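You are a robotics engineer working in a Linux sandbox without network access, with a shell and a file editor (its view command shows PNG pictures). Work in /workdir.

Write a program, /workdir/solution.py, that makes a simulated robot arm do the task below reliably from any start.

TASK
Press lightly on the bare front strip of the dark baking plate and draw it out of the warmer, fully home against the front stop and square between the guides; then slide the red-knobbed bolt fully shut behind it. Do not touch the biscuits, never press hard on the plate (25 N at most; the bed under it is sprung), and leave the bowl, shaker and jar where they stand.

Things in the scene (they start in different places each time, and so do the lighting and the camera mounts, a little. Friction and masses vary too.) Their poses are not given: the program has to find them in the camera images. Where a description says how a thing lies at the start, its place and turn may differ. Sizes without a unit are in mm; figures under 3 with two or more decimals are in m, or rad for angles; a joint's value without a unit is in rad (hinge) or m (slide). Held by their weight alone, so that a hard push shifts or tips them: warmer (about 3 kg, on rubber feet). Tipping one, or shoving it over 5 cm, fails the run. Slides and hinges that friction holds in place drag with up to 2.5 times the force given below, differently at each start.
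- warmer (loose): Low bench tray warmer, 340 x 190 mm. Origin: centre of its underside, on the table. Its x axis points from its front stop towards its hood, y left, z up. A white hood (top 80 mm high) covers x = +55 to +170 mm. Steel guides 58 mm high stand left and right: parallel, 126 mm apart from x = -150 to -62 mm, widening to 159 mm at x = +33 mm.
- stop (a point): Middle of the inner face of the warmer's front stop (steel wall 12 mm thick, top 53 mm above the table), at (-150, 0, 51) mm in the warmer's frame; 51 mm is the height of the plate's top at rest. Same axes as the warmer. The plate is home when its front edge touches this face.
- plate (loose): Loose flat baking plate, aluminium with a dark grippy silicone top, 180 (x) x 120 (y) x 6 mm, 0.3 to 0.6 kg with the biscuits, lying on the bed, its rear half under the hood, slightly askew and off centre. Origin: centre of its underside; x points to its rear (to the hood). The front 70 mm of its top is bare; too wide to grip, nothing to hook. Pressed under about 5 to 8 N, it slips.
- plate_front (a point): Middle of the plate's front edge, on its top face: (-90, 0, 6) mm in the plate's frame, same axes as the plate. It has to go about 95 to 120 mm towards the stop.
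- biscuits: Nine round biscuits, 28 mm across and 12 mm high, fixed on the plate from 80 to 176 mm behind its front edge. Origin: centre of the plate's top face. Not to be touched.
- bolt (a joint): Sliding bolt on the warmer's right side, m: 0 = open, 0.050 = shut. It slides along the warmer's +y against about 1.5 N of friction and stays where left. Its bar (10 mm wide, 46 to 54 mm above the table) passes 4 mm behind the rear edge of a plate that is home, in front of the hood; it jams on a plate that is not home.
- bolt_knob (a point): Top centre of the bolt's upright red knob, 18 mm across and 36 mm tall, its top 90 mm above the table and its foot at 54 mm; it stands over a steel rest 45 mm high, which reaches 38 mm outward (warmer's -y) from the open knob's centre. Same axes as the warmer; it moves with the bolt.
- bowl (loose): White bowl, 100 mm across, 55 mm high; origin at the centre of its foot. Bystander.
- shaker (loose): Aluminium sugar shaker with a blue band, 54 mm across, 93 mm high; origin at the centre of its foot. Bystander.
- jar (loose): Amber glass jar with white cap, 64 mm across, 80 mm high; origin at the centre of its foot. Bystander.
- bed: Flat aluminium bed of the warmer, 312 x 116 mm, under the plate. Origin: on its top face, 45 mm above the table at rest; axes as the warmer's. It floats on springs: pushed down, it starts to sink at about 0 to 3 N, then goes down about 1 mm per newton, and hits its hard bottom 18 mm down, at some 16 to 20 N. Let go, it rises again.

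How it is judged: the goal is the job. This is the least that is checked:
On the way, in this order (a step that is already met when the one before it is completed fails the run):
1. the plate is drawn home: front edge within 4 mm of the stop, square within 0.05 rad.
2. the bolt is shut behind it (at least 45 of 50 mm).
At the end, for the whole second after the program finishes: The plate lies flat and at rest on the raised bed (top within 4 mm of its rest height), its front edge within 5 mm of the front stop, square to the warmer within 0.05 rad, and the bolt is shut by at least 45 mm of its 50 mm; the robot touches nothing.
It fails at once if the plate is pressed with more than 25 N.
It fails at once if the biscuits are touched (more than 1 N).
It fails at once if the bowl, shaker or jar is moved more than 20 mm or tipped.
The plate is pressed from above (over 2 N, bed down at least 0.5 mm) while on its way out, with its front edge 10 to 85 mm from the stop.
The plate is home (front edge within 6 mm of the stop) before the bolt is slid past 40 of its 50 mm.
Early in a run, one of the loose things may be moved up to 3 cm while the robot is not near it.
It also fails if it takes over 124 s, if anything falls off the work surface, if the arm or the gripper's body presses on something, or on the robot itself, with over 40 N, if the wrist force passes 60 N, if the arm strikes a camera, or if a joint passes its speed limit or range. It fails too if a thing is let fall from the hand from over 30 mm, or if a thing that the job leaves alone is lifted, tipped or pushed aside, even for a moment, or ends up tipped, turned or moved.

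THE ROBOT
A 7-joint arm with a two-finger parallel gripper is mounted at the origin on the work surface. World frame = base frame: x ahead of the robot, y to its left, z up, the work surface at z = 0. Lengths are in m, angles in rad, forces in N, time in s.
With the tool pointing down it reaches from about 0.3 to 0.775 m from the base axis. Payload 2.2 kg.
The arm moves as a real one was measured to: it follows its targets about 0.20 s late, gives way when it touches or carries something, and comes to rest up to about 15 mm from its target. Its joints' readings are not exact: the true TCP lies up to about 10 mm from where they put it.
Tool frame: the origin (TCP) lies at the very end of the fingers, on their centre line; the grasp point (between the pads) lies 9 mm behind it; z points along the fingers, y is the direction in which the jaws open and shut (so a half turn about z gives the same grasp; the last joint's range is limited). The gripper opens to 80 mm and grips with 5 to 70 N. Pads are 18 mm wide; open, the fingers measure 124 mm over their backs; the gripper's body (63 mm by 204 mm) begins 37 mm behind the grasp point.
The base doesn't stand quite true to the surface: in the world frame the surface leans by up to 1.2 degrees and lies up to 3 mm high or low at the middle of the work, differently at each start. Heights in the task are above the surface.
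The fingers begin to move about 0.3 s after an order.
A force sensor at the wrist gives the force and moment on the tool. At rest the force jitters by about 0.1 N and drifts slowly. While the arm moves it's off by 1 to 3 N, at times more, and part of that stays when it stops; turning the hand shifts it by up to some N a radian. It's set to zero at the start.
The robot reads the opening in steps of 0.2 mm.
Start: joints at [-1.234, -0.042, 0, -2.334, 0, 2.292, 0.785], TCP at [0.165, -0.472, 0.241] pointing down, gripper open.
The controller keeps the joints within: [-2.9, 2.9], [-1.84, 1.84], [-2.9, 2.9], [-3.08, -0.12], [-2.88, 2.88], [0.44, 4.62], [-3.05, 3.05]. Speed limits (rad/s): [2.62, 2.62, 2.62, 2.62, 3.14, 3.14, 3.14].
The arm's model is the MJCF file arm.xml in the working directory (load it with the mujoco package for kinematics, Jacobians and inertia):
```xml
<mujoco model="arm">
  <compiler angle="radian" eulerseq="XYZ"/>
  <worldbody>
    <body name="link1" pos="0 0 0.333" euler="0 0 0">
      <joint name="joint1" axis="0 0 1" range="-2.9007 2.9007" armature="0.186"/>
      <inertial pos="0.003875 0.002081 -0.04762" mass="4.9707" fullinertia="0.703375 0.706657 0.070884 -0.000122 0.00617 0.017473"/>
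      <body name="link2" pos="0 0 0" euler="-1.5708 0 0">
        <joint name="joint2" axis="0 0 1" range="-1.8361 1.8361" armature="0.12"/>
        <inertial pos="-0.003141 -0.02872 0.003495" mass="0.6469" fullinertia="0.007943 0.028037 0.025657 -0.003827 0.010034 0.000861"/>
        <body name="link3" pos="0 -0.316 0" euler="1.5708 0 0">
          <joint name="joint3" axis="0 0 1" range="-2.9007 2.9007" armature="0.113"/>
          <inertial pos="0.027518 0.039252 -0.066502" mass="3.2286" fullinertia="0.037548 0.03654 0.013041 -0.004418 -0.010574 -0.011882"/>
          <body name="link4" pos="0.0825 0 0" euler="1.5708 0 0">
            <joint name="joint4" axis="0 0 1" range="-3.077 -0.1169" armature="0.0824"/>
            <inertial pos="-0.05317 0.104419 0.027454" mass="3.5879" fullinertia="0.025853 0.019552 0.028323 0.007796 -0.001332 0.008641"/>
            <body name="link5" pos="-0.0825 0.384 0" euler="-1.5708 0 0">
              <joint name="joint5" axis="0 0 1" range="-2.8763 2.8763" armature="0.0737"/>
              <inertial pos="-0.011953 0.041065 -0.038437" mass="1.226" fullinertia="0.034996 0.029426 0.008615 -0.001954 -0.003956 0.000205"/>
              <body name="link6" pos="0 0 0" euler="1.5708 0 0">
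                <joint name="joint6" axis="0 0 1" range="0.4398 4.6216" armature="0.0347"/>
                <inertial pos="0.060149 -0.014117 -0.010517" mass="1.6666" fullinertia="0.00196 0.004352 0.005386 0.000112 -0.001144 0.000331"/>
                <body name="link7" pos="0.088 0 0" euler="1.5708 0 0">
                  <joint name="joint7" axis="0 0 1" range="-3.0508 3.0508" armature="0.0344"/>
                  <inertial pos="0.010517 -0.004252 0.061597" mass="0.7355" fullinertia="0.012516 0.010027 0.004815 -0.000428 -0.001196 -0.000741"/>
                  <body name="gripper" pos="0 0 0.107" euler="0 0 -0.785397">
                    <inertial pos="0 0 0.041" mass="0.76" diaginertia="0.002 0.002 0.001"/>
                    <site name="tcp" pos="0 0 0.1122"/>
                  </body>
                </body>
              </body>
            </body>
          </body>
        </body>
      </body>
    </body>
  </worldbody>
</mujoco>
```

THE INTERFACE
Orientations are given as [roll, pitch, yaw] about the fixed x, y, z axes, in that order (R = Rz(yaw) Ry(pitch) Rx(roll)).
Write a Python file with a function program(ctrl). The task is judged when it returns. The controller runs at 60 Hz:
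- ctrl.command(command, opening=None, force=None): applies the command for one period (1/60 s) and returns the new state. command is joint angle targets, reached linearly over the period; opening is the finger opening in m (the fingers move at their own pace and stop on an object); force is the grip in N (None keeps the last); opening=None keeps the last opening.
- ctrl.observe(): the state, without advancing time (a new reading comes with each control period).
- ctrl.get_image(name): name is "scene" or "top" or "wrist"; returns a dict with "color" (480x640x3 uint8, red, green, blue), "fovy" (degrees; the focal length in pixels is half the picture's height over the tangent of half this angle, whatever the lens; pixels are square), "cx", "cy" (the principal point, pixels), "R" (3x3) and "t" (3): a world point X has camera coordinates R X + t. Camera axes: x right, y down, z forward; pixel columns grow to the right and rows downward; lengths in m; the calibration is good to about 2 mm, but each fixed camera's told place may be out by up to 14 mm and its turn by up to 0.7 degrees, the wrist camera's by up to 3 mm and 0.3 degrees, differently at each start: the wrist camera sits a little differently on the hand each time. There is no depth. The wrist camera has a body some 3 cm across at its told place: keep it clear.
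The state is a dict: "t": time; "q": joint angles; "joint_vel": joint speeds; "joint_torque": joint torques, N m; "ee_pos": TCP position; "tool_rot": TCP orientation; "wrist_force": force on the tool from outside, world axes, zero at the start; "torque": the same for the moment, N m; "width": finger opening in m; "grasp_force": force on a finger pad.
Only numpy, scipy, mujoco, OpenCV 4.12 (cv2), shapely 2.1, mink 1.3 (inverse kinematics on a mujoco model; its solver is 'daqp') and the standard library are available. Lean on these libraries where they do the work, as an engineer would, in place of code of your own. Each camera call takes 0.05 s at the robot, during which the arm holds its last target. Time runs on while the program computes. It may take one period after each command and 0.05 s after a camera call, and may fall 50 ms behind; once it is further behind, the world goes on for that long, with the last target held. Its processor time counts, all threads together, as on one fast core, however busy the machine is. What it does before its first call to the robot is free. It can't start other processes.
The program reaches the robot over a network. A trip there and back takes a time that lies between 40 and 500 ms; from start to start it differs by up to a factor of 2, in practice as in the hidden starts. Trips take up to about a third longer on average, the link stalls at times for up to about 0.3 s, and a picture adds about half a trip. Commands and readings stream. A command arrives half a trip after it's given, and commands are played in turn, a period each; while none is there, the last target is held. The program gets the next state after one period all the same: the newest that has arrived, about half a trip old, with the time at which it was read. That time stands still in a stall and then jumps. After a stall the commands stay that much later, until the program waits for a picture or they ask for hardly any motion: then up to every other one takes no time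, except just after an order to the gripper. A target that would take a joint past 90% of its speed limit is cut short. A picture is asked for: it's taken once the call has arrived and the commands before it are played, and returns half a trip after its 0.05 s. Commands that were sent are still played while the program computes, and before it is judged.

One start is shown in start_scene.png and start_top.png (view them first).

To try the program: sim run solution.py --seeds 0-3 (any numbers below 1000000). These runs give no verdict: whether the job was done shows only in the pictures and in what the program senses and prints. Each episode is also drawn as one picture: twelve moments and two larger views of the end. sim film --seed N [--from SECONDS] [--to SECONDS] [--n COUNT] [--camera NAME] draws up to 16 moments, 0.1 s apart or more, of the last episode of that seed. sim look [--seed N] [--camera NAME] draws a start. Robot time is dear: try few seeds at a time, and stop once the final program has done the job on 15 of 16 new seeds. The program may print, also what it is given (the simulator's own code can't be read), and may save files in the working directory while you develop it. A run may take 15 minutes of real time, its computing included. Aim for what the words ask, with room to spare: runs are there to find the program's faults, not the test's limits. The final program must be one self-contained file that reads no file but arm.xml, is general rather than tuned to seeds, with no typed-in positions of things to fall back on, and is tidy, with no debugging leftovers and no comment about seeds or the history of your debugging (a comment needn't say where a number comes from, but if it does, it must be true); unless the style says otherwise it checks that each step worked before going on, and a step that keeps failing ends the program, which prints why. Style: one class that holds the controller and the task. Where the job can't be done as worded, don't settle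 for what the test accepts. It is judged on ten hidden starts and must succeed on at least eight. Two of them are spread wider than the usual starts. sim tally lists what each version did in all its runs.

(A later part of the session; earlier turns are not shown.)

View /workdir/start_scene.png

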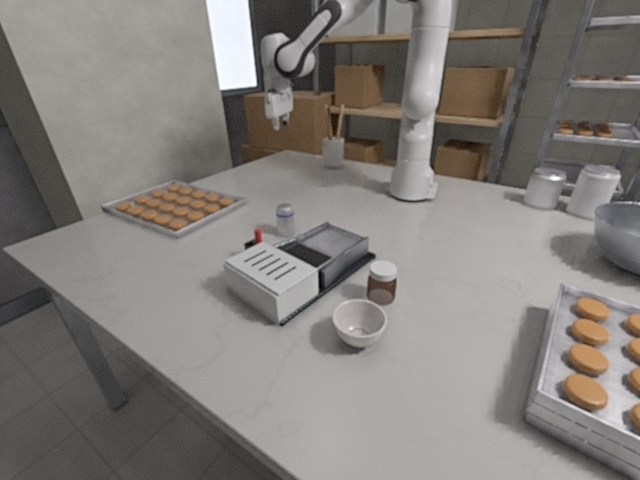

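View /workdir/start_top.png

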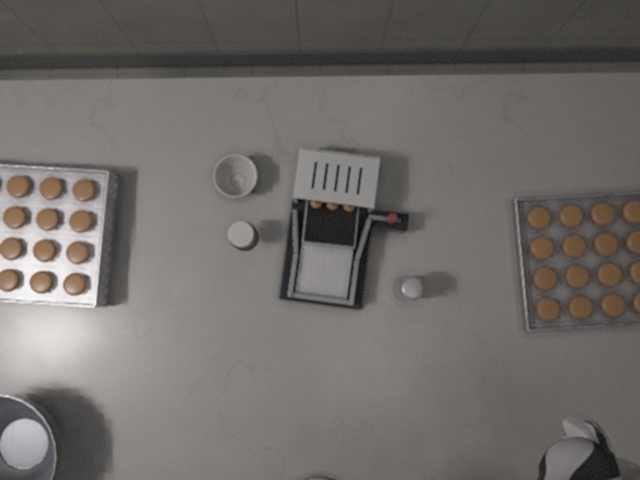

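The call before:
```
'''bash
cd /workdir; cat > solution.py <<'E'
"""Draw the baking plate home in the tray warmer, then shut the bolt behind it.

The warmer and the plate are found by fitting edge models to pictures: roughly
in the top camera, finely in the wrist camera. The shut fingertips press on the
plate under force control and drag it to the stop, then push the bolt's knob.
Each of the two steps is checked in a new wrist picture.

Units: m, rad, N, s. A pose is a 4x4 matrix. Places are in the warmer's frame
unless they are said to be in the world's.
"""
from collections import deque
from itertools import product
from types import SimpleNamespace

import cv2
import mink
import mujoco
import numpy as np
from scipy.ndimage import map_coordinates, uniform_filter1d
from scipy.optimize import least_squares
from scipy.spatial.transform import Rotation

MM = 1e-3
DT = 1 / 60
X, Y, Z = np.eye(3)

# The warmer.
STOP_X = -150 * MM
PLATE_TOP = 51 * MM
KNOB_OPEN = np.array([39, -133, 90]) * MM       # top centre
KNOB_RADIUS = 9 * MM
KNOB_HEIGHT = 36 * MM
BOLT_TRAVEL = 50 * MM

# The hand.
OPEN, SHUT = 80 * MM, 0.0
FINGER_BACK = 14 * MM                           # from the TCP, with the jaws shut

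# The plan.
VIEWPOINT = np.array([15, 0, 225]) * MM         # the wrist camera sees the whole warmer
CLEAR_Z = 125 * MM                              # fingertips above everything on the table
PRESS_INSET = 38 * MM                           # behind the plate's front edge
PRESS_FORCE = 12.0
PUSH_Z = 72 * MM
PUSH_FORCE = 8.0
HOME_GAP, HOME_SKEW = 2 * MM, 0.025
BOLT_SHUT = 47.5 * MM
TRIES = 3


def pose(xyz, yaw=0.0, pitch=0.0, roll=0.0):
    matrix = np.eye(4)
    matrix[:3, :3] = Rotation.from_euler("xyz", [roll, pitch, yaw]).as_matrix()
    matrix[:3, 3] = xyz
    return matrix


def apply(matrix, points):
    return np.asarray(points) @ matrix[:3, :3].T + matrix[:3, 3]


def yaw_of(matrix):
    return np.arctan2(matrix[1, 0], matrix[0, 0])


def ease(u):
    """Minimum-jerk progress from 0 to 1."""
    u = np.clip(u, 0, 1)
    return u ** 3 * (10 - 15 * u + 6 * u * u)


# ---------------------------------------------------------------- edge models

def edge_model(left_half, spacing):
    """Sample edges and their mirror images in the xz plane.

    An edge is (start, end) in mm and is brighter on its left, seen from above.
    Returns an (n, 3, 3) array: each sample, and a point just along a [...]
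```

View /workdir/dev/m.png

```text
seed 0: ran (86.6 s, 0.79 s of it while the program computed)
  peaks (forces smoothed over 0.04 s; joint_speed as a share of its limit): {'wrist_N': 16.25, 'joint_speed': 0.27}
  printed:
      fit_warmer 0.83  fit_plate 0.71  fit_bolt 0.93t=6.1 lag=0.59 W=[612.8 -75.5   9.2] yaw=-0.312 gap=116.9 y=4.9 skew=0.029 bolt=-2.0
      fit_warmer 0.84  fit_plate 0.71  fit_bolt 0.93t=32.9 lag=0.59 W=[613.  -75.9   9.2] yaw=-0.313 gap=2.9 y=1.1 skew=0.028 bolt=-2.5
      fit_warmer 0.85  fit_plate 0.71  fit_bolt 0.94t=58.9 lag=0.59 W=[612.9 -76.    9. ] yaw=-0.313 gap=1.7 y=0.4 skew=0.004 bolt=-2.5
      fit_warmer 0.84  fit_plate 0.71  fit_bolt 0.9t=84.2 lag=0.59 W=[613.  -75.6   9.1] yaw=-0.312 gap=1.4 y=0.5 skew=0.003 bolt=47.5
    dev/logs/1799216392_3887.pkl
seed 0 drawn, picture: /workdir/pics/film_2_0.png
1 run
move_to    4.6 tip [ 11.3  -0.9 221.5] aim [ 15.0  -0.0 225.0] F [-0.8 -0.4 -0.2] rot [  3 -10  11] trim [0 0 0 0 0 0]
move_to    5.1 tip [ 11.3  -0.9 221.5] aim [ 15.0   0.0 225.0] F [-0.9 -0.5 -0.2] rot [  3 -10  11] trim [0 0 0 0 0 0]
survey     5.4 tip [ 11.3  -0.9 221.5] aim [ 15.0   0.0 225.0] F [-0.9 -0.4 -0.2] rot [  3 -10  11] trim [0 0 0 0 0 0]
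survey     5.8 tip [ 11.3  -0.9 221.5] aim [ 15.0   0.0 225.0] F [-0.9 -0.4 -0.2] rot [  3 -10  11] trim [0 0 0 0 0 0]
move_to    6.9 tip [  9.5   6.1 212.2] aim [ 13.1   7.1 213.5] F [-0.9 -0.5 -0.2] rot [  3 -10  11] trim [0 0 0 0 0 0]
move_to    7.3 tip [  9.5   6.1 212.2] aim [ 11.2   6.9 183.0] F [-0.9 -0.4 -0.2] rot [  3 -10  14] trim [0 0 0 0 0 0]
move_to    7.7 tip [  8.1   5.9 205.3] aim [  7.9   6.4 126.4] F [-0.9 -0.4  0.1] rot [ 5  1 20] trim [0 0 0 0 0 0]
move_to    8.1 tip [  7.2   5.6 156.3] aim [ 5.4  6.1 83.9] F [-1.0 -0.1  0.1] rot [ 8 13 21] trim [0 0 0 0 0 0]
settle     8.5 tip [ 3.5  4.8 99.2] aim [ 4.9  6.0 76.0] F [-1.2 -0.5 -0.1] rot [ 9 16 16] trim [0 0 0 0 0 0]
settle     8.9 tip [ 2.4  4.6 75.7] aim [ 4.9  6.0 76.0] F [-1.0 -0.5 -0.5] rot [10 16 14] trim [0 0 0 0 0 0]
settle     9.3 tip [ 2.6  4.6 74.8] aim [ 4.9  6.0 76.0] F [-1.0 -0.6  0.1] rot [ 9 14 13] trim [0 0 0 0 0 0]
press      9.7 tip [ 2.6  4.6 74.8] aim [ 4.9  6.0 75.0] F [-0.0 -0.0 -0.0] rot [ 9 14 13] trim [0 0 0 0 0 0]
press     10.1 tip [ 2.6  4.6 74.8] aim [ 4.9  6.0 67.0] F [-0.0  0.0  0.0] rot [ 9 14 13] trim [ 1  0  0 -3 -5 -5]
press     10.5 tip [ 3.1  4.8 70.6] aim [ 4.9  6.0 59.0] F [0.1 0.2 0.0] rot [ 9 10  9] trim [  2   0   0  -7 -10  -9]
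press     10.9 tip [ 3.2  5.4 63.8] aim [ 4.9  6.0 51.0] F [-0.0 -0.1 -0.0] rot [9 6 4] trim [  3   1   0 -10 -13 -12]
press     11.3 tip [ 3.2  6.3 55.0] aim [ 4.9  6.0 43.0] F [-0.2 -0.0 -0.2] rot [ 8  2 -2] trim [  3   0   0 -14 -15 -12]
press     11.7 tip [ 3.0  6.6 49.3] aim [ 4.9  6.0 35.3] F [-0.9 -0.1  2.4] rot [ 8 -1 -6] trim [  4   0   0 -17 -15 -10]
press     12.1 tip [ 3.0  6.6 46.1] aim [ 4.9  6.0 29.5] F [-1.6  0.0  4.7] rot [ 5 -2 -5] trim [  5   0   0 -20 -14  -8]
press     12.5 tip [ 2.9  6.6 43.6] aim [ 4.9  6.0 25.4] F [-2.7  0.3  7.2] rot [ 2 -3 -4] trim [  5  -1   0 -21 -13  -6]
press     12.9 tip [ 2.9  6.6 41.9] aim [ 4.9  6.0 22.8] F [-2.8  0.3  8.8] rot [ 0 -4 -3] trim [  6  -1   0 -21 -12  -5]
press     13.3 tip [ 2.9  6.6 40.6] aim [ 4.9  6.0 21.0] F [-3.2  0.2  9.9] rot [-1 -3 -2] trim [  6  -2   0 -21 -11  -4]
press     13.7 tip [ 2.9  6.7 39.5] aim [ 4.9  6.0 20.0] F [-4.2  0.2 10.9] rot [-1 -2 -2] trim [  7  -2   0 -21 -10  -3]
drag      14.1 tip [ 2.9  6.6 38.8] aim [ 3.8  6.0 19.5] F [-5.1  0.3 11.7] rot [-1 -2 -2] trim [  7  -2   0 -20  -9  -3]
drag      14.5 tip [ 2.9  6.6 38.3] aim [-0.3  5.9 19.5] F [-5.3  0.2 12.1] rot [ 0 -1 -2] trim [  7  -3   0 -20  -8  -2]
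drag      14.9 tip [ 2.9  6.6 38.3] aim [-6.9  5.1 19.5] F [-5.1  0.1 12.1] rot [ 0 -1 -2] trim [  7  -3   0 -20  -8  -1]
drag      15.3 tip [ 2.8  6.6 38.2] aim [-14.1   3.4  19.6] F [-4.0  0.2 12.2] rot [-1 -1 -1] trim [  7  -3   0 -20  -8  -1]
drag      15.6 tip [ 2.7  6.7 37.2] aim [-21.3   1.4  20.0] F [-2.2  0.4 12.9] rot [-1 -8 -1] trim [  7  -4   0 -20  -6   0]
drag      16.1 tip [ 2.5  6.7 36.7] aim [-28.5   0.2  20.8] F [ 0.9  1.8 13.2] rot [ -3 -23   0] trim [  6  -5   0 -19  -1   0]
drag      16.5 tip [ 2.3  6.8 37.9] aim [-35.7   0.0  21.2] F [ 4.5  2.6 12.0] rot [ -5 -38   0] trim [  6  -7   0 -17  10   0]
drag      16.9 tip [-0.8  5.4 38.5] aim [-42.9   0.0  20.8] F [ 7.1  2.5 11.2] rot [ -6 -39   0] trim [  5  -9   0 -15  26   0]
drag      17.3 tip [-7.0  3.0 38.4] aim [-50.1  -0.0  20.4] F [ 7.0  2.1 11.3] rot [ -6 -30  -1] trim [  5 -11   0 -13  39   0]
drag      17.7 tip [-13.1   1.0  38.1] aim [-57.3   0.0  19.8] F [ 6.9  2.1 11.2] rot [ -6 -22  -2] trim [  4 -11   0 -10  49   0]
drag      18.1 tip [-19.2  -0.7  37.8] aim [-64.5   0.0  19.7] F [ 7.2  2.0 12.1] rot [ -6 -14  -2] trim [  4 -11   0  -8  55   1]
drag      18.5 tip [-23.4  -1.5  38.1] aim [-71.7   0.0  19.5] F [ 9.0  3.1 11.5] rot [-5 -9 -2] trim [  4 -11   0  -7  59   2]
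drag      18.9 tip [-29.2  -1.0  38.2] aim [-78.9  -0.0  19.2] F [ 9.5  3.8 11.5] rot [-5 -3  1] trim [  5 -10   0  -4  61   2]
drag      19.3 tip [-35.4  -2.2  38.3] aim [-86.1   0.0  18.7] F [10.2  2.3 11.3] rot [-4  2  1] trim [  5 -10   0  -3  61   2]
drag      19.7 tip [-40.6  -3.1  38.3] aim [-93.3   0.0  18.3] F [10.4  3.0 11.8] rot [-4  2  1] trim [ 5 -9  0 -1 60  1]
drag      20.1 tip [-52.3  -2.7  37.5] aim [-100.5    0.0   18.5] F [ 8.4  2.2 12.3] rot [-3 10  6] trim [ 5 -8  0  0 57  0]
drag      20.5 tip [-59.2  -2.7  37.4] aim [-107.7    0.0   18.8] F [ 8.5  1.8 12.5] rot [-3  9  9] trim [ 6 -7  0  1 54 -3]
drag      20.9 tip [-66.4  -2.6  37.4] aim [-114.9    0.0   19.2] F [ 8.2  1.3 12.6] rot [-3  6 10] trim [ 6 -6  0  3 51 -7]
drag      21.3 tip [-74.5  -2.6  37.5] aim [-122.1    0.0   19.6] F [ 8.1  1.0 12.8] rot [-3  4  9] trim [  6  -5   0   4  49 -11]
drag      21.8 tip [-82.2  -2.6  37.5] aim [-129.3    0.0   20.0] F [ 7.8  0.6 12.4] rot [-3  3  6] trim [  7  -4   0   5  47 -14]
drag      22.1 tip [-88.9  -2.3  37.7] aim [-135.8    0.0   20.4] F [ 7.9  0.2 12.7] rot [-3  2  4] trim [  7  -3   0   6  47 -15]
drag      22.5 tip [-96.6  -1.7  37.8] aim [-138.6    0.0   20.7] F [ 7.7  0.2 12.5] rot [-2  1  1] trim [  7  -3   0   7  46 -15]
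drag      22.9 tip [-100.4   -1.4   38.0] aim [-141.4   -0.0   20.9] F [ 7.8  0.2 12.2] rot [-2  1  0] trim [  7  -2   0   7  46 -16]
drag      23.3 tip [-103.6   -1.1   38.1] aim [-144.2   -0.0   21.2] F [ 7.6 -0.2 12.3] rot [-1  1 -1] trim [  7  -2   0   8  45 -15]
drag      23.7 tip [-106.5   -0.8   38.2] aim [-147.0    0.0   21.3] F [ 7.5 -0.5 12.2] rot [ 0  1 -1] trim [  7  -2   0   8  45 -15]
drag      24.1 tip [-109.0   -0.5   38.2] aim [-149.8    0.0   21.4] F [ 7.5 -0.4 11.8] rot [ 1  1 -1] trim [  8  -1   0   8  44 -15]
drag      24.5 tip [-111.6   -0.2   38.4] aim [-152.6    0.0   21.4] F [ 8.1 -0.8 12.0] rot [ 1  0 -1] trim [  8  -1   0   8  44 -14]
drag      24.9 tip [-114.1   -0.1   38.4] aim [-155.4    0.0   21.4] F [ 7.8 -0.5 12.0] rot [ 1 -1 -1] trim [  8  -1   0   7  45 -14]
drag      25.3 tip [-116.6   -0.1   38.4] aim [-158.2    0.0   21.4] F [ 8.1 -0.8 12.1] rot [ 1 -2 -2] trim [  8  -1   0   7  45 -13]
let_go    25.7 tip [-119.5   -0.0   38.4] aim [-156.2    0.0   25.4] F [ 7.9 -0.7 12.3] rot [ 1 -1 -2] trim [  8  -1   0   7  46 -13]
let_go    26.1 tip [-122.0    0.0   38.4] aim [-153.3   -0.0   30.2] F [ 8.0 -0.7 12.5] rot [ 1 -1 -1] trim [  8  -1   0   7  46 -12]
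let_go    26.6 tip [-122.2    0.1   39.8] aim [-150.6   -0.0   35.0] F [ 6.6 -1.0 10.6] rot [ 1 -2 -1] trim [  8  -1   0   6  47 -12]
let_go    26.9 tip [-122.2    0.1   41.2] aim [-148.6   -0.0   39.8] F [ 5.4 -1.3  9.4] rot [ 0 -4 -1] trim [  8  -1   0   6  48 -11]
let_go    27.3 tip [-122.2    0.0   43.6] aim [-146.6   -0.0   44.6] F [ 6.0 -0.6  7.2] rot [ 0 -2 -1] trim [  8  -1   0   6  48 -11]
let_go    27.8 tip [-123.0   -0.1   45.6] aim [-144.1   -0.0   49.4] F [5.5 0.2 5.6] rot [ 1  4 -1] trim [  8  -1   0   6  48 -11]
let_go    28.1 tip [-124.5   -0.2   47.1] aim [-141.9   -0.0   54.2] F [4.2 0.4 4.4] rot [ 1 12  0] trim [  8  -1   0   6  45 -10]
let_go    28.4 tip [-125.6   -0.3   48.4] aim [-140.2   -0.0   59.0] F [3.1 0.5 3.4] rot [ 2 19  0] trim [  8  -1   0   5  41 -10]
let_go    28.9 tip [-126.9   -0.5   50.6] aim [-139.1    0.0   63.8] F [1.7 0.6 1.5] rot [ 2 26  0] trim [  8  -1   0   5  34 -10]
move_to   29.3 tip [-128.2   -0.9   51.6] aim [-139.0    0.0   94.5] F [0.3 0.2 0.0] rot [ 2 33  0] trim [  8  -1   0   5  33 -10]
move_to   29.7 tip [-126.9   -0.5   55.1] aim [-139.0    0.0  125.0] F [ 0.1  0.4 -0.6] rot [ 2 29  0] trim [  8  -1   0   5  33 -10]
move_to   30.1 tip [-125.3   -0.3   78.4] aim [-132.4    0.0  129.3] F [ 0.1 -0.0 -0.9] rot [ 1 33  0] trim [  8  -1   0   5  33 -10]
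move_to   30.5 tip [-124.2   -0.2  120.6] aim [-102.8    0.0  148.5] F [0.4 0.2 0.4] rot [-1 26  0] trim [  8  -1   0   5  33 -10]
move_to   30.9 tip [-123.0    0.1  122.3] aim [-55.8   0.0 179.0] F [-0.2  0.1 -0.2] rot [-1 29  0] trim [  8  -1   0   5  33 -10]
move_to   31.3 tip [-95.4   1.9 149.6] aim [-11.6   0.0 207.7] F [-0.0  0.7 -0.4] rot [-2 22 -9] trim [  8  -1   0   5  33 -10]
move_to   31.7 tip [-56.5   1.6 179.4] aim [ 11.9   0.0 223.0] F [-0.1  0.4  0.1] rot [ -3  18 -22] trim [  8  -1   0   5  33 -10]
survey    32.1 tip [ -8.7   1.4 209.1] aim [ 15.0   0.0 225.0] F [-0.0  0.5  0.1] rot [ -3  20 -23] trim [  8  -1   0   5  33 -10]
survey    32.5 tip [ 14.5   1.9 221.0] aim [ 15.0   0.0 225.0] F [0.2 0.3 0.1] rot [ -2  22 -23] trim [  8  -1   0   5  33 -10]
survey    32.9 tip [ 18.6   2.3 221.4] aim [ 15.0   0.0 225.0] F [-0.0  0.1  0.1] rot [ -2  25 -23] trim [  8  -1   0   5  33 -10]
move_to   34.0 tip [ 18.0   2.7 221.4] aim [ 10.7   0.4 220.5] F [-0.1  0.1  0.2] rot [ -2  25 -23] trim [  8  -1   0   5  33 -10]
move_to   34.3 tip [ 18.0   2.7 221.3] aim [ -9.1   0.7 196.7] F [-0.1  0.1  0.2] rot [ -2  25 -23] trim [  8  -1   0   5  33 -10]
move_to   34.8 tip [ 10.7   1.3 210.0] aim [-43.4   1.2 155.2] F [0.2 0.3 0.2] rot [  1  46 -23] trim [  8  -1   0   5  33 -10]
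move_to   35.2 tip [ -2.9   0.1 184.5] aim [-79.3   1.8 111.9] F [ 1.1 -0.1  0.1] rot [  1  51 -20] trim [  8  -1   0   5  33 -10]
move_to   35.6 tip [-40.4   1.2 131.9] aim [-102.8    2.1   83.6] F [ 0.5 -0.2  0.1] rot [ 2 55 -5] trim [  8  -1   0   5  33 -10]
move_to   35.9 tip [-70.8   0.7  98.3] aim [-109.1    2.2   76.0] F [-0.1  0.3 -0.1] rot [ 3 55  5] trim [  8  -1   0   5  33 -10]
settle    36.4 tip [-96.5   0.3  74.4] aim [-109.1    2.2   76.0] F [-0.2 -0.0 -0.4] rot [ 3 52  6] trim [  8  -1   0   5  33 -10]
settle    36.7 tip [-99.6   0.0  71.6] aim [-109.1    2.2   76.0] F [-0.1  0.3 -0.1] rot [ 2 51  6] trim [  7  -1   1   4  28 -11]
settle    37.2 tip [-99.5   0.1  71.6] aim [-109.1    2.2   76.0] F [0.1 0.3 0.1] rot [ 2 50  6] trim [  4   1   2   3   9 -13]
settle    37.6 tip [-100.3    0.9   70.0] aim [-109.1    2.2   76.0] F [ 0.3 -0.0 -0.2] rot [ 1 38  5] trim [  0   3   4   3  -9 -15]
settle    38.0 tip [-103.7    1.9   71.2] aim [-109.1    2.2   76.0] F [0.2 0.2 0.0] rot [ 0 19  3] trim [ -2   4   6   2 -18 -16]
settle    38.4 tip [-106.9    2.3   73.3] aim [-109.1    2.2   76.0] F [ 0.4  0.2 -0.1] rot [-1  6  2] trim [ -3   5   7   3 -22 -17]
settle    38.8 tip [-109.3    2.2   75.4] aim [-109.1    2.2   76.0] F [ 0.3  0.4 -0.3] rot [-2 -2  1] trim [ -3   5   7   3 -22 -17]
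press     39.2 tip [-110.0    2.1   76.1] aim [-109.1    2.2   71.0] F [-0.1  0.1  0.0] rot [-2 -3  1] trim [ -3   5   7   3 -22 -17]
press     39.6 tip [-110.5    2.0   75.6] aim [-109.1    2.2   63.0] F [-0.1  0.1  0.1] rot [-2 -4  1] trim [ -3   4   7   4 -20 -18]
press     39.9 tip [-112.4    1.6   73.9] aim [-109.1    2.2   55.0] F [-0.0  0.1  0.5] rot [-2 -5  1] trim [ -2   4   7   5 -19 -18]
press     40.4 tip [-113.6    1.3   66.6] aim [-109.1    2.2   47.0] F [-0.1  0.1  0.0] rot [-1 -4  0] trim [ -1   4   7   5 -17 -18]
press     40.8 tip [-114.9    1.0   58.1] aim [-109.1    2.2   39.0] F [-0.1 -0.1  0.4] rot [-1 -3 -1] trim [  2   4   7   6 -16 -18]
press     41.1 tip [-115.8    0.8   51.0] aim [-109.1    2.2   31.0] F [-0.4 -0.1  0.5] rot [ 0 -2 -2] trim [  4   4   7   6 -15 -17]
press     41.6 tip [-115.8    0.9   47.3] aim [-109.1    2.2   24.3] F [-2.9 -0.5  4.9] rot [ 1  1 -3] trim [  7   3   7   6 -15 -16]
press     42.0 tip [-115.7    0.9   43.9] aim [-109.1    2.2   19.9] F [-4.9 -1.2  8.2] rot [ 1  4 -3] trim [  9   3   7   5 -16 -15]
press     42.4 tip [-114.9    1.1   41.8] aim [-109.1    2.2   17.2] F [-5.9 -1.8 10.0] rot [ 1  5 -3] trim [ 11   3   7   5 -18 -14]
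press     42.8 tip [-113.5    1.5   40.1] aim [-109.1    2.2   15.8] F [-6.8 -2.8 11.8] rot [ 1  5 -3] trim [ 13   3   7   4 -20 -13]
drag      43.2 tip [-112.3    1.7   39.1] aim [-109.4    2.2   15.4] F [-7.6 -3.5 12.8] rot [ 1  5 -3] trim [ 14   3   7   4 -22 -12]
drag      43.5 tip [-111.5    1.9   38.7] aim [-110.8    2.2   15.4] F [-8.0 -3.6 13.2] rot [ 1  4 -3] trim [ 14   3   7   4 -24 -11]
drag      44.0 tip [-111.2    1.9   38.5] aim [-113.3    2.2   15.6] F [-8.1 -3.9 13.3] rot [ 1  3 -3] trim [ 14   3   7   3 -25 -10]
drag      44.4 tip [-111.1    1.9   38.5] aim [-116.1    2.1   15.9] F [-8.4 -4.0 13.5] rot [ 1  2 -3] trim [ 14   3   7   3 -26  -9]
drag      44.8 tip [-111.1    2.0   38.4] aim [-118.9    2.0   16.2] F [-8.3 -4.0 13.4] rot [ 1  1 -3] trim [ 14   3   7   3 -26  -8]
drag      45.1 tip [-111.0    2.0   38.2] aim [-121.7    1.8   16.6] F [-7.5 -3.6 13.9] rot [ 0 -3 -3] trim [ 14   3   7   3 -26  -7]
drag      45.6 tip [-111.0    2.0   37.9] aim [-124.5    1.6   17.2] F [-6.6 -3.6 14.1] rot [ 0 -8 -3] trim [ 14   3   7   2 -24  -6]
drag      46.0 tip [-111.1    2.1   37.7] aim [-127.3    1.3   18.1] F [-5.6 -3.4 14.3] rot [  0 -12  -3] trim [ 14   3   7   2 -21  -5]
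drag      46.4 tip [-111.2    2.1   37.5] aim [-130.1    1.0   19.1] F [-4.6 -3.4 14.5] rot [  0 -14  -3] trim [ 14   3   7   3 -15  -4]
drag      46.8 tip [-111.2    2.1   37.5] aim [-132.9    0.7   19.7] F [-3.1 -3.2 13.4] rot [  0 -14  -3] trim [ 14   3   7   3 -10  -3]
drag      47.2 tip [-111.3    2.0   37.6] aim [-135.7    0.5   19.7] F [-1.6 -3.0 12.3] rot [  0 -14  -3] trim [14  2  7  3 -5 -3]
drag      47.6 tip [-111.3    2.0   38.0] aim [-138.5    0.3   19.0] F [-0.1 -2.8 11.8] rot [  0 -15  -3] trim [14  2  7  3  1 -2]
drag      48.0 tip [-111.4    2.0   38.2] aim [-141.3    0.1   18.1] F [ 1.3 -2.5 11.6] rot [  0 -15  -3] trim [13  1  7  3  7  0]
drag      48.4 tip [-111.5    2.0   38.2] aim [-144.1    0.0   17.1] F [ 2.5 -2.3 11.5] rot [  0 -15  -3] trim [13  1  7  3 13  1]
drag      48.8 tip [-111.5    2.0   38.2] aim [-146.9    0.0   16.1] F [ 3.8 -2.0 11.6] rot [  0 -15  -3] trim [13  0  7  3 18  1]
drag      49.2 tip [-111.6    2.0   38.2] aim [-149.7   -0.0   15.2] F [ 4.9 -1.7 11.8] rot [  0 -15  -3] trim [13 -1  7  4 24  2]
drag      49.6 tip [-111.7    2.0   38.1] aim [-152.5   -0.0   14.4] F [ 6.1 -1.5 11.8] rot [  0 -16  -3] trim [13 -2  7  4 30  3]
drag      50.0 tip [-111.8    2.0   38.1] aim [-155.3    0.0   13.6] F [ 7.2 -1.1 11.9] rot [  0 -16  -3] trim [12 -2  7  4 36  4]
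drag      50.4 tip [-113.0    1.9   38.2] aim [-158.1    0.0   13.1] F [ 7.7 -0.7 12.4] rot [  0 -15  -2] trim [12 -3  7  4 42  5]
drag      50.7 tip [-114.9    1.9   37.9] aim [-160.9    0.0   12.7] F [ 7.6 -0.3 12.7] rot [  0 -12  -1] trim [12 -4  7  4 48  6]
let_go    51.2 tip [-117.5    1.7   37.6] aim [-162.6   -0.0   13.6] F [ 7.8 -0.3 12.6] rot [ 0 -9  0] trim [12 -4  7  4 51  6]
let_go    51.5 tip [-117.5    1.7   37.7] aim [-159.3   -0.0   18.4] F [ 9.2 -0.1 12.1] rot [ 0 -9  0] trim [12 -5  7  4 54  6]
let_go    52.0 tip [-117.5    1.7   38.4] aim [-155.4   -0.0   23.2] F [ 8.7 -0.2 11.1] rot [  0 -10   0] trim [11 -5  7  4 58  6]
let_go    52.4 tip [-117.5    1.7   40.1] aim [-152.0   -0.0   28.0] F [ 8.2 -0.7  9.4] rot [  0 -10   0] trim [11 -6  7  4 62  6]
let_go    52.7 tip [-118.8    1.4   41.3] aim [-148.5   -0.0   32.8] F [7.4 1.4 8.0] rot [ 0 -3  0] trim [11 -7  7  4 65  7]
let_go    53.2 tip [-121.6    0.7   43.6] aim [-145.6   -0.0   37.6] F [5.6 1.1 6.8] rot [ 2 14  0] trim [11 -7  7  4 62  7]
let_go    53.6 tip [-122.2    0.5   45.3] aim [-143.4   -0.0   42.4] F [4.5 0.5 5.4] rot [ 2 24  0] trim [11 -7  7  3 55  7]
let_go    54.0 tip [-122.6    0.4   46.8] aim [-141.7   -0.0   47.2] F [3.3 0.3 4.0] rot [ 2 28  0] trim [11 -7  7  2 45  7]
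let_go    54.3 tip [-122.6    0.4   48.6] aim [-140.5   -0.0   52.0] F [2.1 0.1 3.0] rot [ 2 29  0] trim [11 -8  7  1 34  7]
let_go    54.8 tip [-122.4    0.4   50.5] aim [-140.3   -0.0   56.8] F [0.1 0.0 1.7] rot [ 2 29  0] trim [11 -8  7  0 23  7]
move_to   55.1 tip [-123.3    0.1   51.8] aim [-140.3   -0.0   78.1] F [-0.4 -0.2  0.0] rot [ 2 28  0] trim [11 -8  7  0 22  7]
move_to   55.6 tip [-123.4   -0.0   56.8] aim [-140.3   -0.0  123.6] F [-0.1 -0.1  0.1] rot [ 2 21 -1] trim [11 -8  7  0 22  7]
move_to   55.9 tip [-121.1    0.4   87.4] aim [-138.0   -0.0  126.5] F [-0.2  0.2 -0.4] rot [ 1 22 -1] trim [11 -8  7  0 22  7]
move_to   56.4 tip [-121.8    0.2  127.6] aim [-116.4   -0.0  140.4] F [-0.1 -0.0  0.3] rot [ 0 15 -1] trim [11 -8  7  0 22  7]
move_to   56.8 tip [-120.2   -1.2  129.4] aim [-73.0  -0.0 168.3] F [-0.2 -0.3  0.1] rot [ 0 18 -5] trim [11 -8  7  0 22  7]
move_to   57.2 tip [-91.2  -2.1 157.9] aim [-25.0  -0.0 199.2] F [-0.7  0.1 -0.2] rot [-1 10 -7] trim [11 -8  7  0 22  7]
move_to   57.5 tip [-53.6  -2.8 185.8] aim [  6.8   0.0 219.7] F [ 0.3 -0.1  0.3] rot [-1  7 -7] trim [11 -8  7  0 22  7]
move_to   58.0 tip [ -2.9  -3.0 217.0] aim [ 15.0   0.0 225.0] F [0.1 0.1 0.3] rot [-1  8 -8] trim [11 -8  7  0 22  7]
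survey    58.3 tip [ 17.5  -2.6 227.4] aim [ 15.0   0.0 225.0] F [-0.2 -0.1  0.7] rot [ 0 11 -8] trim [11 -8  7  0 22  7]
survey    58.8 tip [ 23.4  -2.1 228.4] aim [ 15.0   0.0 225.0] F [-0.3  0.1  0.1] rot [ 0 13 -7] trim [11 -8  7  0 22  7]
move_to   59.9 tip [ 23.2  -2.1 228.7] aim [ 14.9  -1.5 224.4] F [-0.2  0.2  0.1] rot [ 0 13 -7] trim [11 -8  7  0 22  7]
move_to   60.3 tip [ 23.2  -2.2 228.7] aim [ 17.4 -19.0 214.3] F [-0.2  0.2  0.1] rot [ 0 13 -7] trim [11 -8  7  0 22  7]
move_to   60.7 tip [ 23.8  -8.0 226.0] aim [ 22.9 -58.7 191.3] F [-0.1  0.2  0.2] rot [ 1 17 -7] trim [11 -8  7  0 22  7]
move_to   61.0 tip [ 26.0 -32.6 214.2] aim [  30.0 -108.8  162.4] F [0.3 0.3 0.7] rot [ 4 33 -9] trim [11 -8  7  0 22  7]
move_to   61.5 tip [ 34.7 -82.4 186.3] aim [  35.8 -150.8  138.1] F [-0.4 -0.4  0.7] rot [  7  35 -11] trim [11 -8  7  0 22  7]
move_to   61.8 tip [  38.4 -124.8  161.0] aim [  38.7 -171.2  126.4] F [ 0.1  0.0 -0.1] rot [  9  35 -12] trim [11 -8  7  0 22  7]
settle    62.2 tip [  41.1 -163.7  137.8] aim [  39.0 -173.5  125.0] F [ 0.0 -0.3  0.4] rot [ 11  34 -12] trim [11 -8  7  0 22  7]
settle    62.7 tip [  43.8 -174.2  131.0] aim [  39.0 -173.5  125.0] F [-0.1 -0.2  0.3] rot [ 12  34 -11] trim [11 -8  7  0 22  7]
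settle    63.0 tip [  44.4 -174.3  131.2] aim [  39.0 -173.5  125.0] F [-0.3  0.0  0.2] rot [ 11  33 -10] trim [ 9 -7  6 -3 13 10]
settle    63.4 tip [  45.4 -174.3  131.0] aim [  39.0 -173.5  125.0] F [-0.2  0.1  0.3] rot [10 29 -9] trim [ 7 -6  3 -7  0 14]
settle    63.8 tip [  47.8 -174.6  129.3] aim [  39.0 -173.5  125.0] F [-0.0 -0.0  0.0] rot [ 5 18 -5] trim [  5  -5   1 -10  -9  17]
settle    64.2 tip [  46.9 -174.5  124.7] aim [  39.0 -173.5  125.0] F [-0.3 -0.0  0.4] rot [ 1  7 -1] trim [  2  -3   0 -11 -13  18]
settle    64.6 tip [  45.4 -174.4  120.8] aim [  39.0 -173.5  125.0] F [-0.3 -0.0  0.6] rot [-2  1  1] trim [ -1  -2   1 -11 -15  18]
settle    65.0 tip [  44.1 -174.2  118.3] aim [  39.0 -173.5  125.0] F [-0.2  0.1  0.3] rot [-2 -1  2] trim [ -2  -1   3 -11 -15  18]
settle    65.4 tip [  41.9 -174.0  119.7] aim [  39.0 -173.5  125.0] F [-0.1  0.0  0.2] rot [-3 -1  2] trim [ -4  -1   5 -10 -14  17]
settle    65.8 tip [  40.6 -173.9  121.6] aim [  39.0 -173.5  125.0] F [ 0.1 -0.1  0.4] rot [-3 -2  2] trim [ -4  -1   6  -9 -14  17]
settle    66.3 tip [  39.5 -173.8  123.5] aim [  39.0 -173.5  125.0] F [ 0.0 -0.2  0.1] rot [-3 -3  2] trim [ -4  -1   6  -9 -14  17]
move_to   66.6 tip [  39.3 -173.8  123.7] aim [  39.0 -173.5  119.5] F [ 0.1  0.0 -0.0] rot [-3 -3  2] trim [ -4  -1   6  -9 -14  17]
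move_to   67.1 tip [  38.8 -173.7  123.2] aim [  39.0 -173.5   92.0] F [0.2 0.1 0.0] rot [-3 -2  2] trim [ -4  -1   6  -9 -14  17]
move_to   67.4 tip [  34.8 -173.4  115.6] aim [  39.0 -173.5   72.7] F [-0.2  0.1  0.5] rot [-3 -2  2] trim [ -4  -1   6  -9 -14  17]
settle    67.8 tip [  32.4 -173.4   87.8] aim [  39.0 -173.5   72.0] F [-0.0 -0.3 -0.1] rot [-2 -1  2] trim [ -4  -1   6  -9 -14  17]
settle    68.2 tip [  31.8 -173.4   76.4] aim [  39.0 -173.5   72.0] F [-0.5  0.1  0.1] rot [-2  0  2] trim [ -4  -1   6  -9 -14  17]
settle    68.7 tip [  31.9 -173.4   76.4] aim [  39.0 -173.5   72.0] F [-0.3  0.0  0.1] rot [-2 -1  2] trim [ -2  -1   4  -8 -14  16]
settle    69.0 tip [  31.9 -173.4   76.4] aim [  39.0 -173.5   72.0] F [-0.4  0.0  0.2] rot [-2 -1  2] trim [  1  -2   3  -8 -13  15]
settle    69.5 tip [  32.0 -173.4   75.2] aim [  39.0 -173.5   72.0] F [-0.4  0.2  0.1] rot [-2  0  2] trim [  3  -3   1  -7 -13  14]
settle    69.8 tip [  34.4 -173.6   73.7] aim [  39.0 -173.5   72.0] F [-0.1  0.2 -0.1] rot [-2 -1  2] trim [  5  -4   0  -6 -13  13]
settle    70.2 tip [  36.7 -173.8   72.6] aim [  39.0 -173.5   72.0] F [-0.1  0.4 -0.1] rot [-3 -3  2] trim [  6  -4   0  -6 -12  12]
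settle    70.6 tip [  39.4 -174.1   71.5] aim [  39.0 -173.5   72.0] F [-0.1  0.4  0.2] rot [-4 -5  2] trim [  6  -4   0  -6 -12  12]
push_bolt 71.1 tip [  40.0 -174.1   71.2] aim [  39.0 -170.2   72.0] F [ 0.0 -0.1 -0.1] rot [-4 -5  2] trim [  6  -4   0  -5 -11  12]
push_bolt 71.5 tip [  40.1 -174.1   71.2] aim [  39.0 -164.2   72.0] F [ 0.0 -0.1 -0.0] rot [-4 -6  2] trim [ 6 -4  0 -3 -9 11]
push_bolt 71.8 tip [  40.2 -172.5   71.2] aim [  39.0 -158.2   72.0] F [ 0.0 -0.3 -0.1] rot [-3 -6  5] trim [ 5 -4  1 -2 -7 10]
push_bolt 72.3 tip [  40.8 -165.9   71.2] aim [  39.0 -152.2   72.0] F [ 0.2 -0.1 -0.2] rot [-3 -6 15] trim [ 5 -4  1 -1 -5  6]
push_bolt 72.7 tip [  41.2 -160.5   71.1] aim [  39.0 -146.2   72.0] F [ 0.1 -0.1 -0.1] rot [-3 -6 22] trim [ 4 -3  1  0 -3 -1]
push_bolt 73.0 tip [  41.4 -156.7   71.1] aim [  39.0 -140.2   72.0] F [-0.4 -1.9 -0.4] rot [-3 -6 18] trim [ 4 -3  2  1 -1 -7]
push_bolt 73.5 tip [  41.4 -155.4   71.0] aim [  39.0 -134.2   72.0] F [-1.5 -3.6 -0.1] rot [-3 -5  9] trim [  3  -3   2   2   1 -13]
push_bolt 73.8 tip [  41.2 -149.3   70.8] aim [  39.0 -128.2   72.0] F [-2.3 -3.1  2.2] rot [-2 -3  3] trim [  2  -3   2   3   3 -15]
push_bolt 74.3 tip [  41.0 -143.3   70.7] aim [  39.0 -122.2   72.0] F [-2.9 -3.5  3.6] rot [-1 -1  0] trim [  1  -2   3   4   4 -15]
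push_bolt 74.7 tip [  40.8 -137.1   70.7] aim [  39.0 -116.2   72.0] F [-2.8 -3.2  3.7] rot [ 0  1 -1] trim [  1  -2   3   4   4 -15]
push_bolt 75.0 tip [  40.7 -132.4   70.8] aim [  39.0 -110.2   72.0] F [-3.1 -3.3  2.9] rot [ 0  2 -2] trim [  0  -2   4   4   3 -14]
push_bolt 75.5 tip [  40.6 -125.9   70.8] aim [  39.0 -105.3   72.0] F [-3.1 -3.2  3.1] rot [ 0  3 -1] trim [ -1  -2   4   4   3 -14]
push_bolt 75.9 tip [  40.6 -119.8   70.9] aim [  39.0 -102.9   72.0] F [-3.4 -3.2  3.1] rot [0 3 0] trim [ -1  -2   4   4   1 -14]
push_bolt 76.2 tip [  40.6 -116.0   70.9] aim [  39.0 -100.5   72.0] F [-3.2 -3.2  2.5] rot [0 3 0] trim [ -2  -1   5   4   0 -14]
push_bolt 76.6 tip [  40.5 -113.9   70.9] aim [ 39.0 -98.1  72.0] F [-2.9 -3.3  2.1] rot [0 3 0] trim [ -2  -1   5   4  -1 -14]
push_bolt 77.0 tip [  40.4 -111.6   71.0] aim [ 39.0 -95.7  72.0] F [-2.5 -3.2  1.7] rot [0 3 0] trim [ -3  -1   6   3  -2 -14]
push_bolt 77.4 tip [  40.2 -109.0   71.0] aim [ 39.0 -93.3  72.0] F [-1.7 -3.2  1.4] rot [0 3 0] trim [ -3  -1   6   3  -4 -14]
push_bolt 77.9 tip [  40.1 -106.8   71.1] aim [ 39.0 -90.9  72.0] F [-1.0 -4.0  0.8] rot [ 0  4 -1] trim [ -4  -1   6   3  -5 -14]
push_bolt 78.3 tip [  40.0 -106.7   71.1] aim [ 39.0 -88.5  72.0] F [-0.6 -4.6  0.4] rot [ 1  4 -3] trim [ -4  -1   7   3  -6 -13]
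push_bolt 78.7 tip [  40.0 -106.6   71.2] aim [ 39.0 -86.1  72.0] F [-0.2 -5.8  0.1] rot [ 1  4 -4] trim [ -4  -1   7   3  -7 -12]
push_bolt 78.9 tip [  39.9 -106.5   71.2] aim [ 39.0 -83.7  72.0] F [ 0.1 -6.5 -0.1] rot [ 1  4 -4] trim [ -5  -1   7   2  -8 -11]
push_bolt 79.4 tip [  39.9 -106.3   71.2] aim [ 39.0 -81.3  72.0] F [ 0.4 -7.7 -0.5] rot [ 1  4 -5] trim [ -5   0   7   2  -9 -10]
move_to   79.8 tip [  39.8 -106.2   71.2] aim [ 39.0 -82.6  72.0] F [ 0.6 -8.6 -0.6] rot [ 0  4 -5] trim [ -5   0   7   2 -10  -9]
move_to   80.3 tip [  39.8 -106.1   71.3] aim [  39.0 -108.9   72.0] F [ 0.8 -9.7 -0.8] rot [-2  4 -6] trim [ -5   0   7   2 -10  -9]
move_to   80.6 tip [  39.8 -106.2   71.3] aim [  39.0 -121.2   72.0] F [ 1.0 -9.1 -0.9] rot [-2  5 -6] trim [ -5   0   7   2 -10  -9]
move_to   81.1 tip [  38.7 -111.5   71.6] aim [  39.0 -121.2  110.4] F [ 0.1  0.0 -0.2] rot [ -2   5 -14] trim [ -5   0   7   2 -10  -9]
move_to   81.4 tip [  38.2 -123.9   72.1] aim [  38.9 -120.8  125.4] F [-0.3 -0.2 -0.3] rot [ -2   5 -22] trim [ -5   0   7   2 -10  -9]
move_to   81.9 tip [  44.1 -124.2  113.6] aim [  35.9 -105.6  137.9] F [ 0.0  0.1 -0.2] rot [ -9 -15 -22] trim [ -5   0   7   2 -10  -9]
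move_to   82.2 tip [  41.3 -123.9  127.9] aim [ 28.3 -67.2 169.6] F [-0.0 -0.3 -0.3] rot [ -9 -16 -22] trim [ -5   0   7   2 -10  -9]
move_to   82.7 tip [  39.1 -105.4  140.2] aim [ 19.9 -25.0 204.4] F [ 0.1 -0.8 -0.6] rot [ -5 -15   2] trim [ -5   0   7   2 -10  -9]
move_to   83.0 tip [ 32.1 -62.7 175.0] aim [ 15.5  -2.3 223.1] F [ 0.2 -0.5 -0.1] rot [ -4 -16   8] trim [ -5   0   7   2 -10  -9]
survey    83.5 tip [ 22.2 -21.7 209.3] aim [ 15.0  -0.0 225.0] F [ 0.2  0.3 -0.3] rot [ -4 -16   9] trim [ -5   0   7   2 -10  -9]
survey    83.8 tip [ 16.4  -4.3 224.3] aim [ 15.0  -0.0 225.0] F [ 0.0 -0.0 -0.0] rot [ -3 -16   7] trim [ -5   0   7   2 -10  -9]
0.8301886792452831 0.71 [-0.03307813  0.00492848  0.051     ] (np.float64(-0.0019999999999999966), np.float64(0.9310344827586207))
0.8419811320754716 0.71 [-0.1470743   0.00114229  0.051     ] (np.float64(-0.002499999999999997), np.float64(0.9267271458478716))
0.8466981132075472 0.71 [-0.1482613   0.00037877  0.051     ] (np.float64(-0.002499999999999997), np.float64(0.9383775351014041))
0.8372641509433962 0.71 [-0.14857006  0.00046202  0.051     ] (np.float64(0.04750000000000005), np.float64(0.9000942507068803))
```

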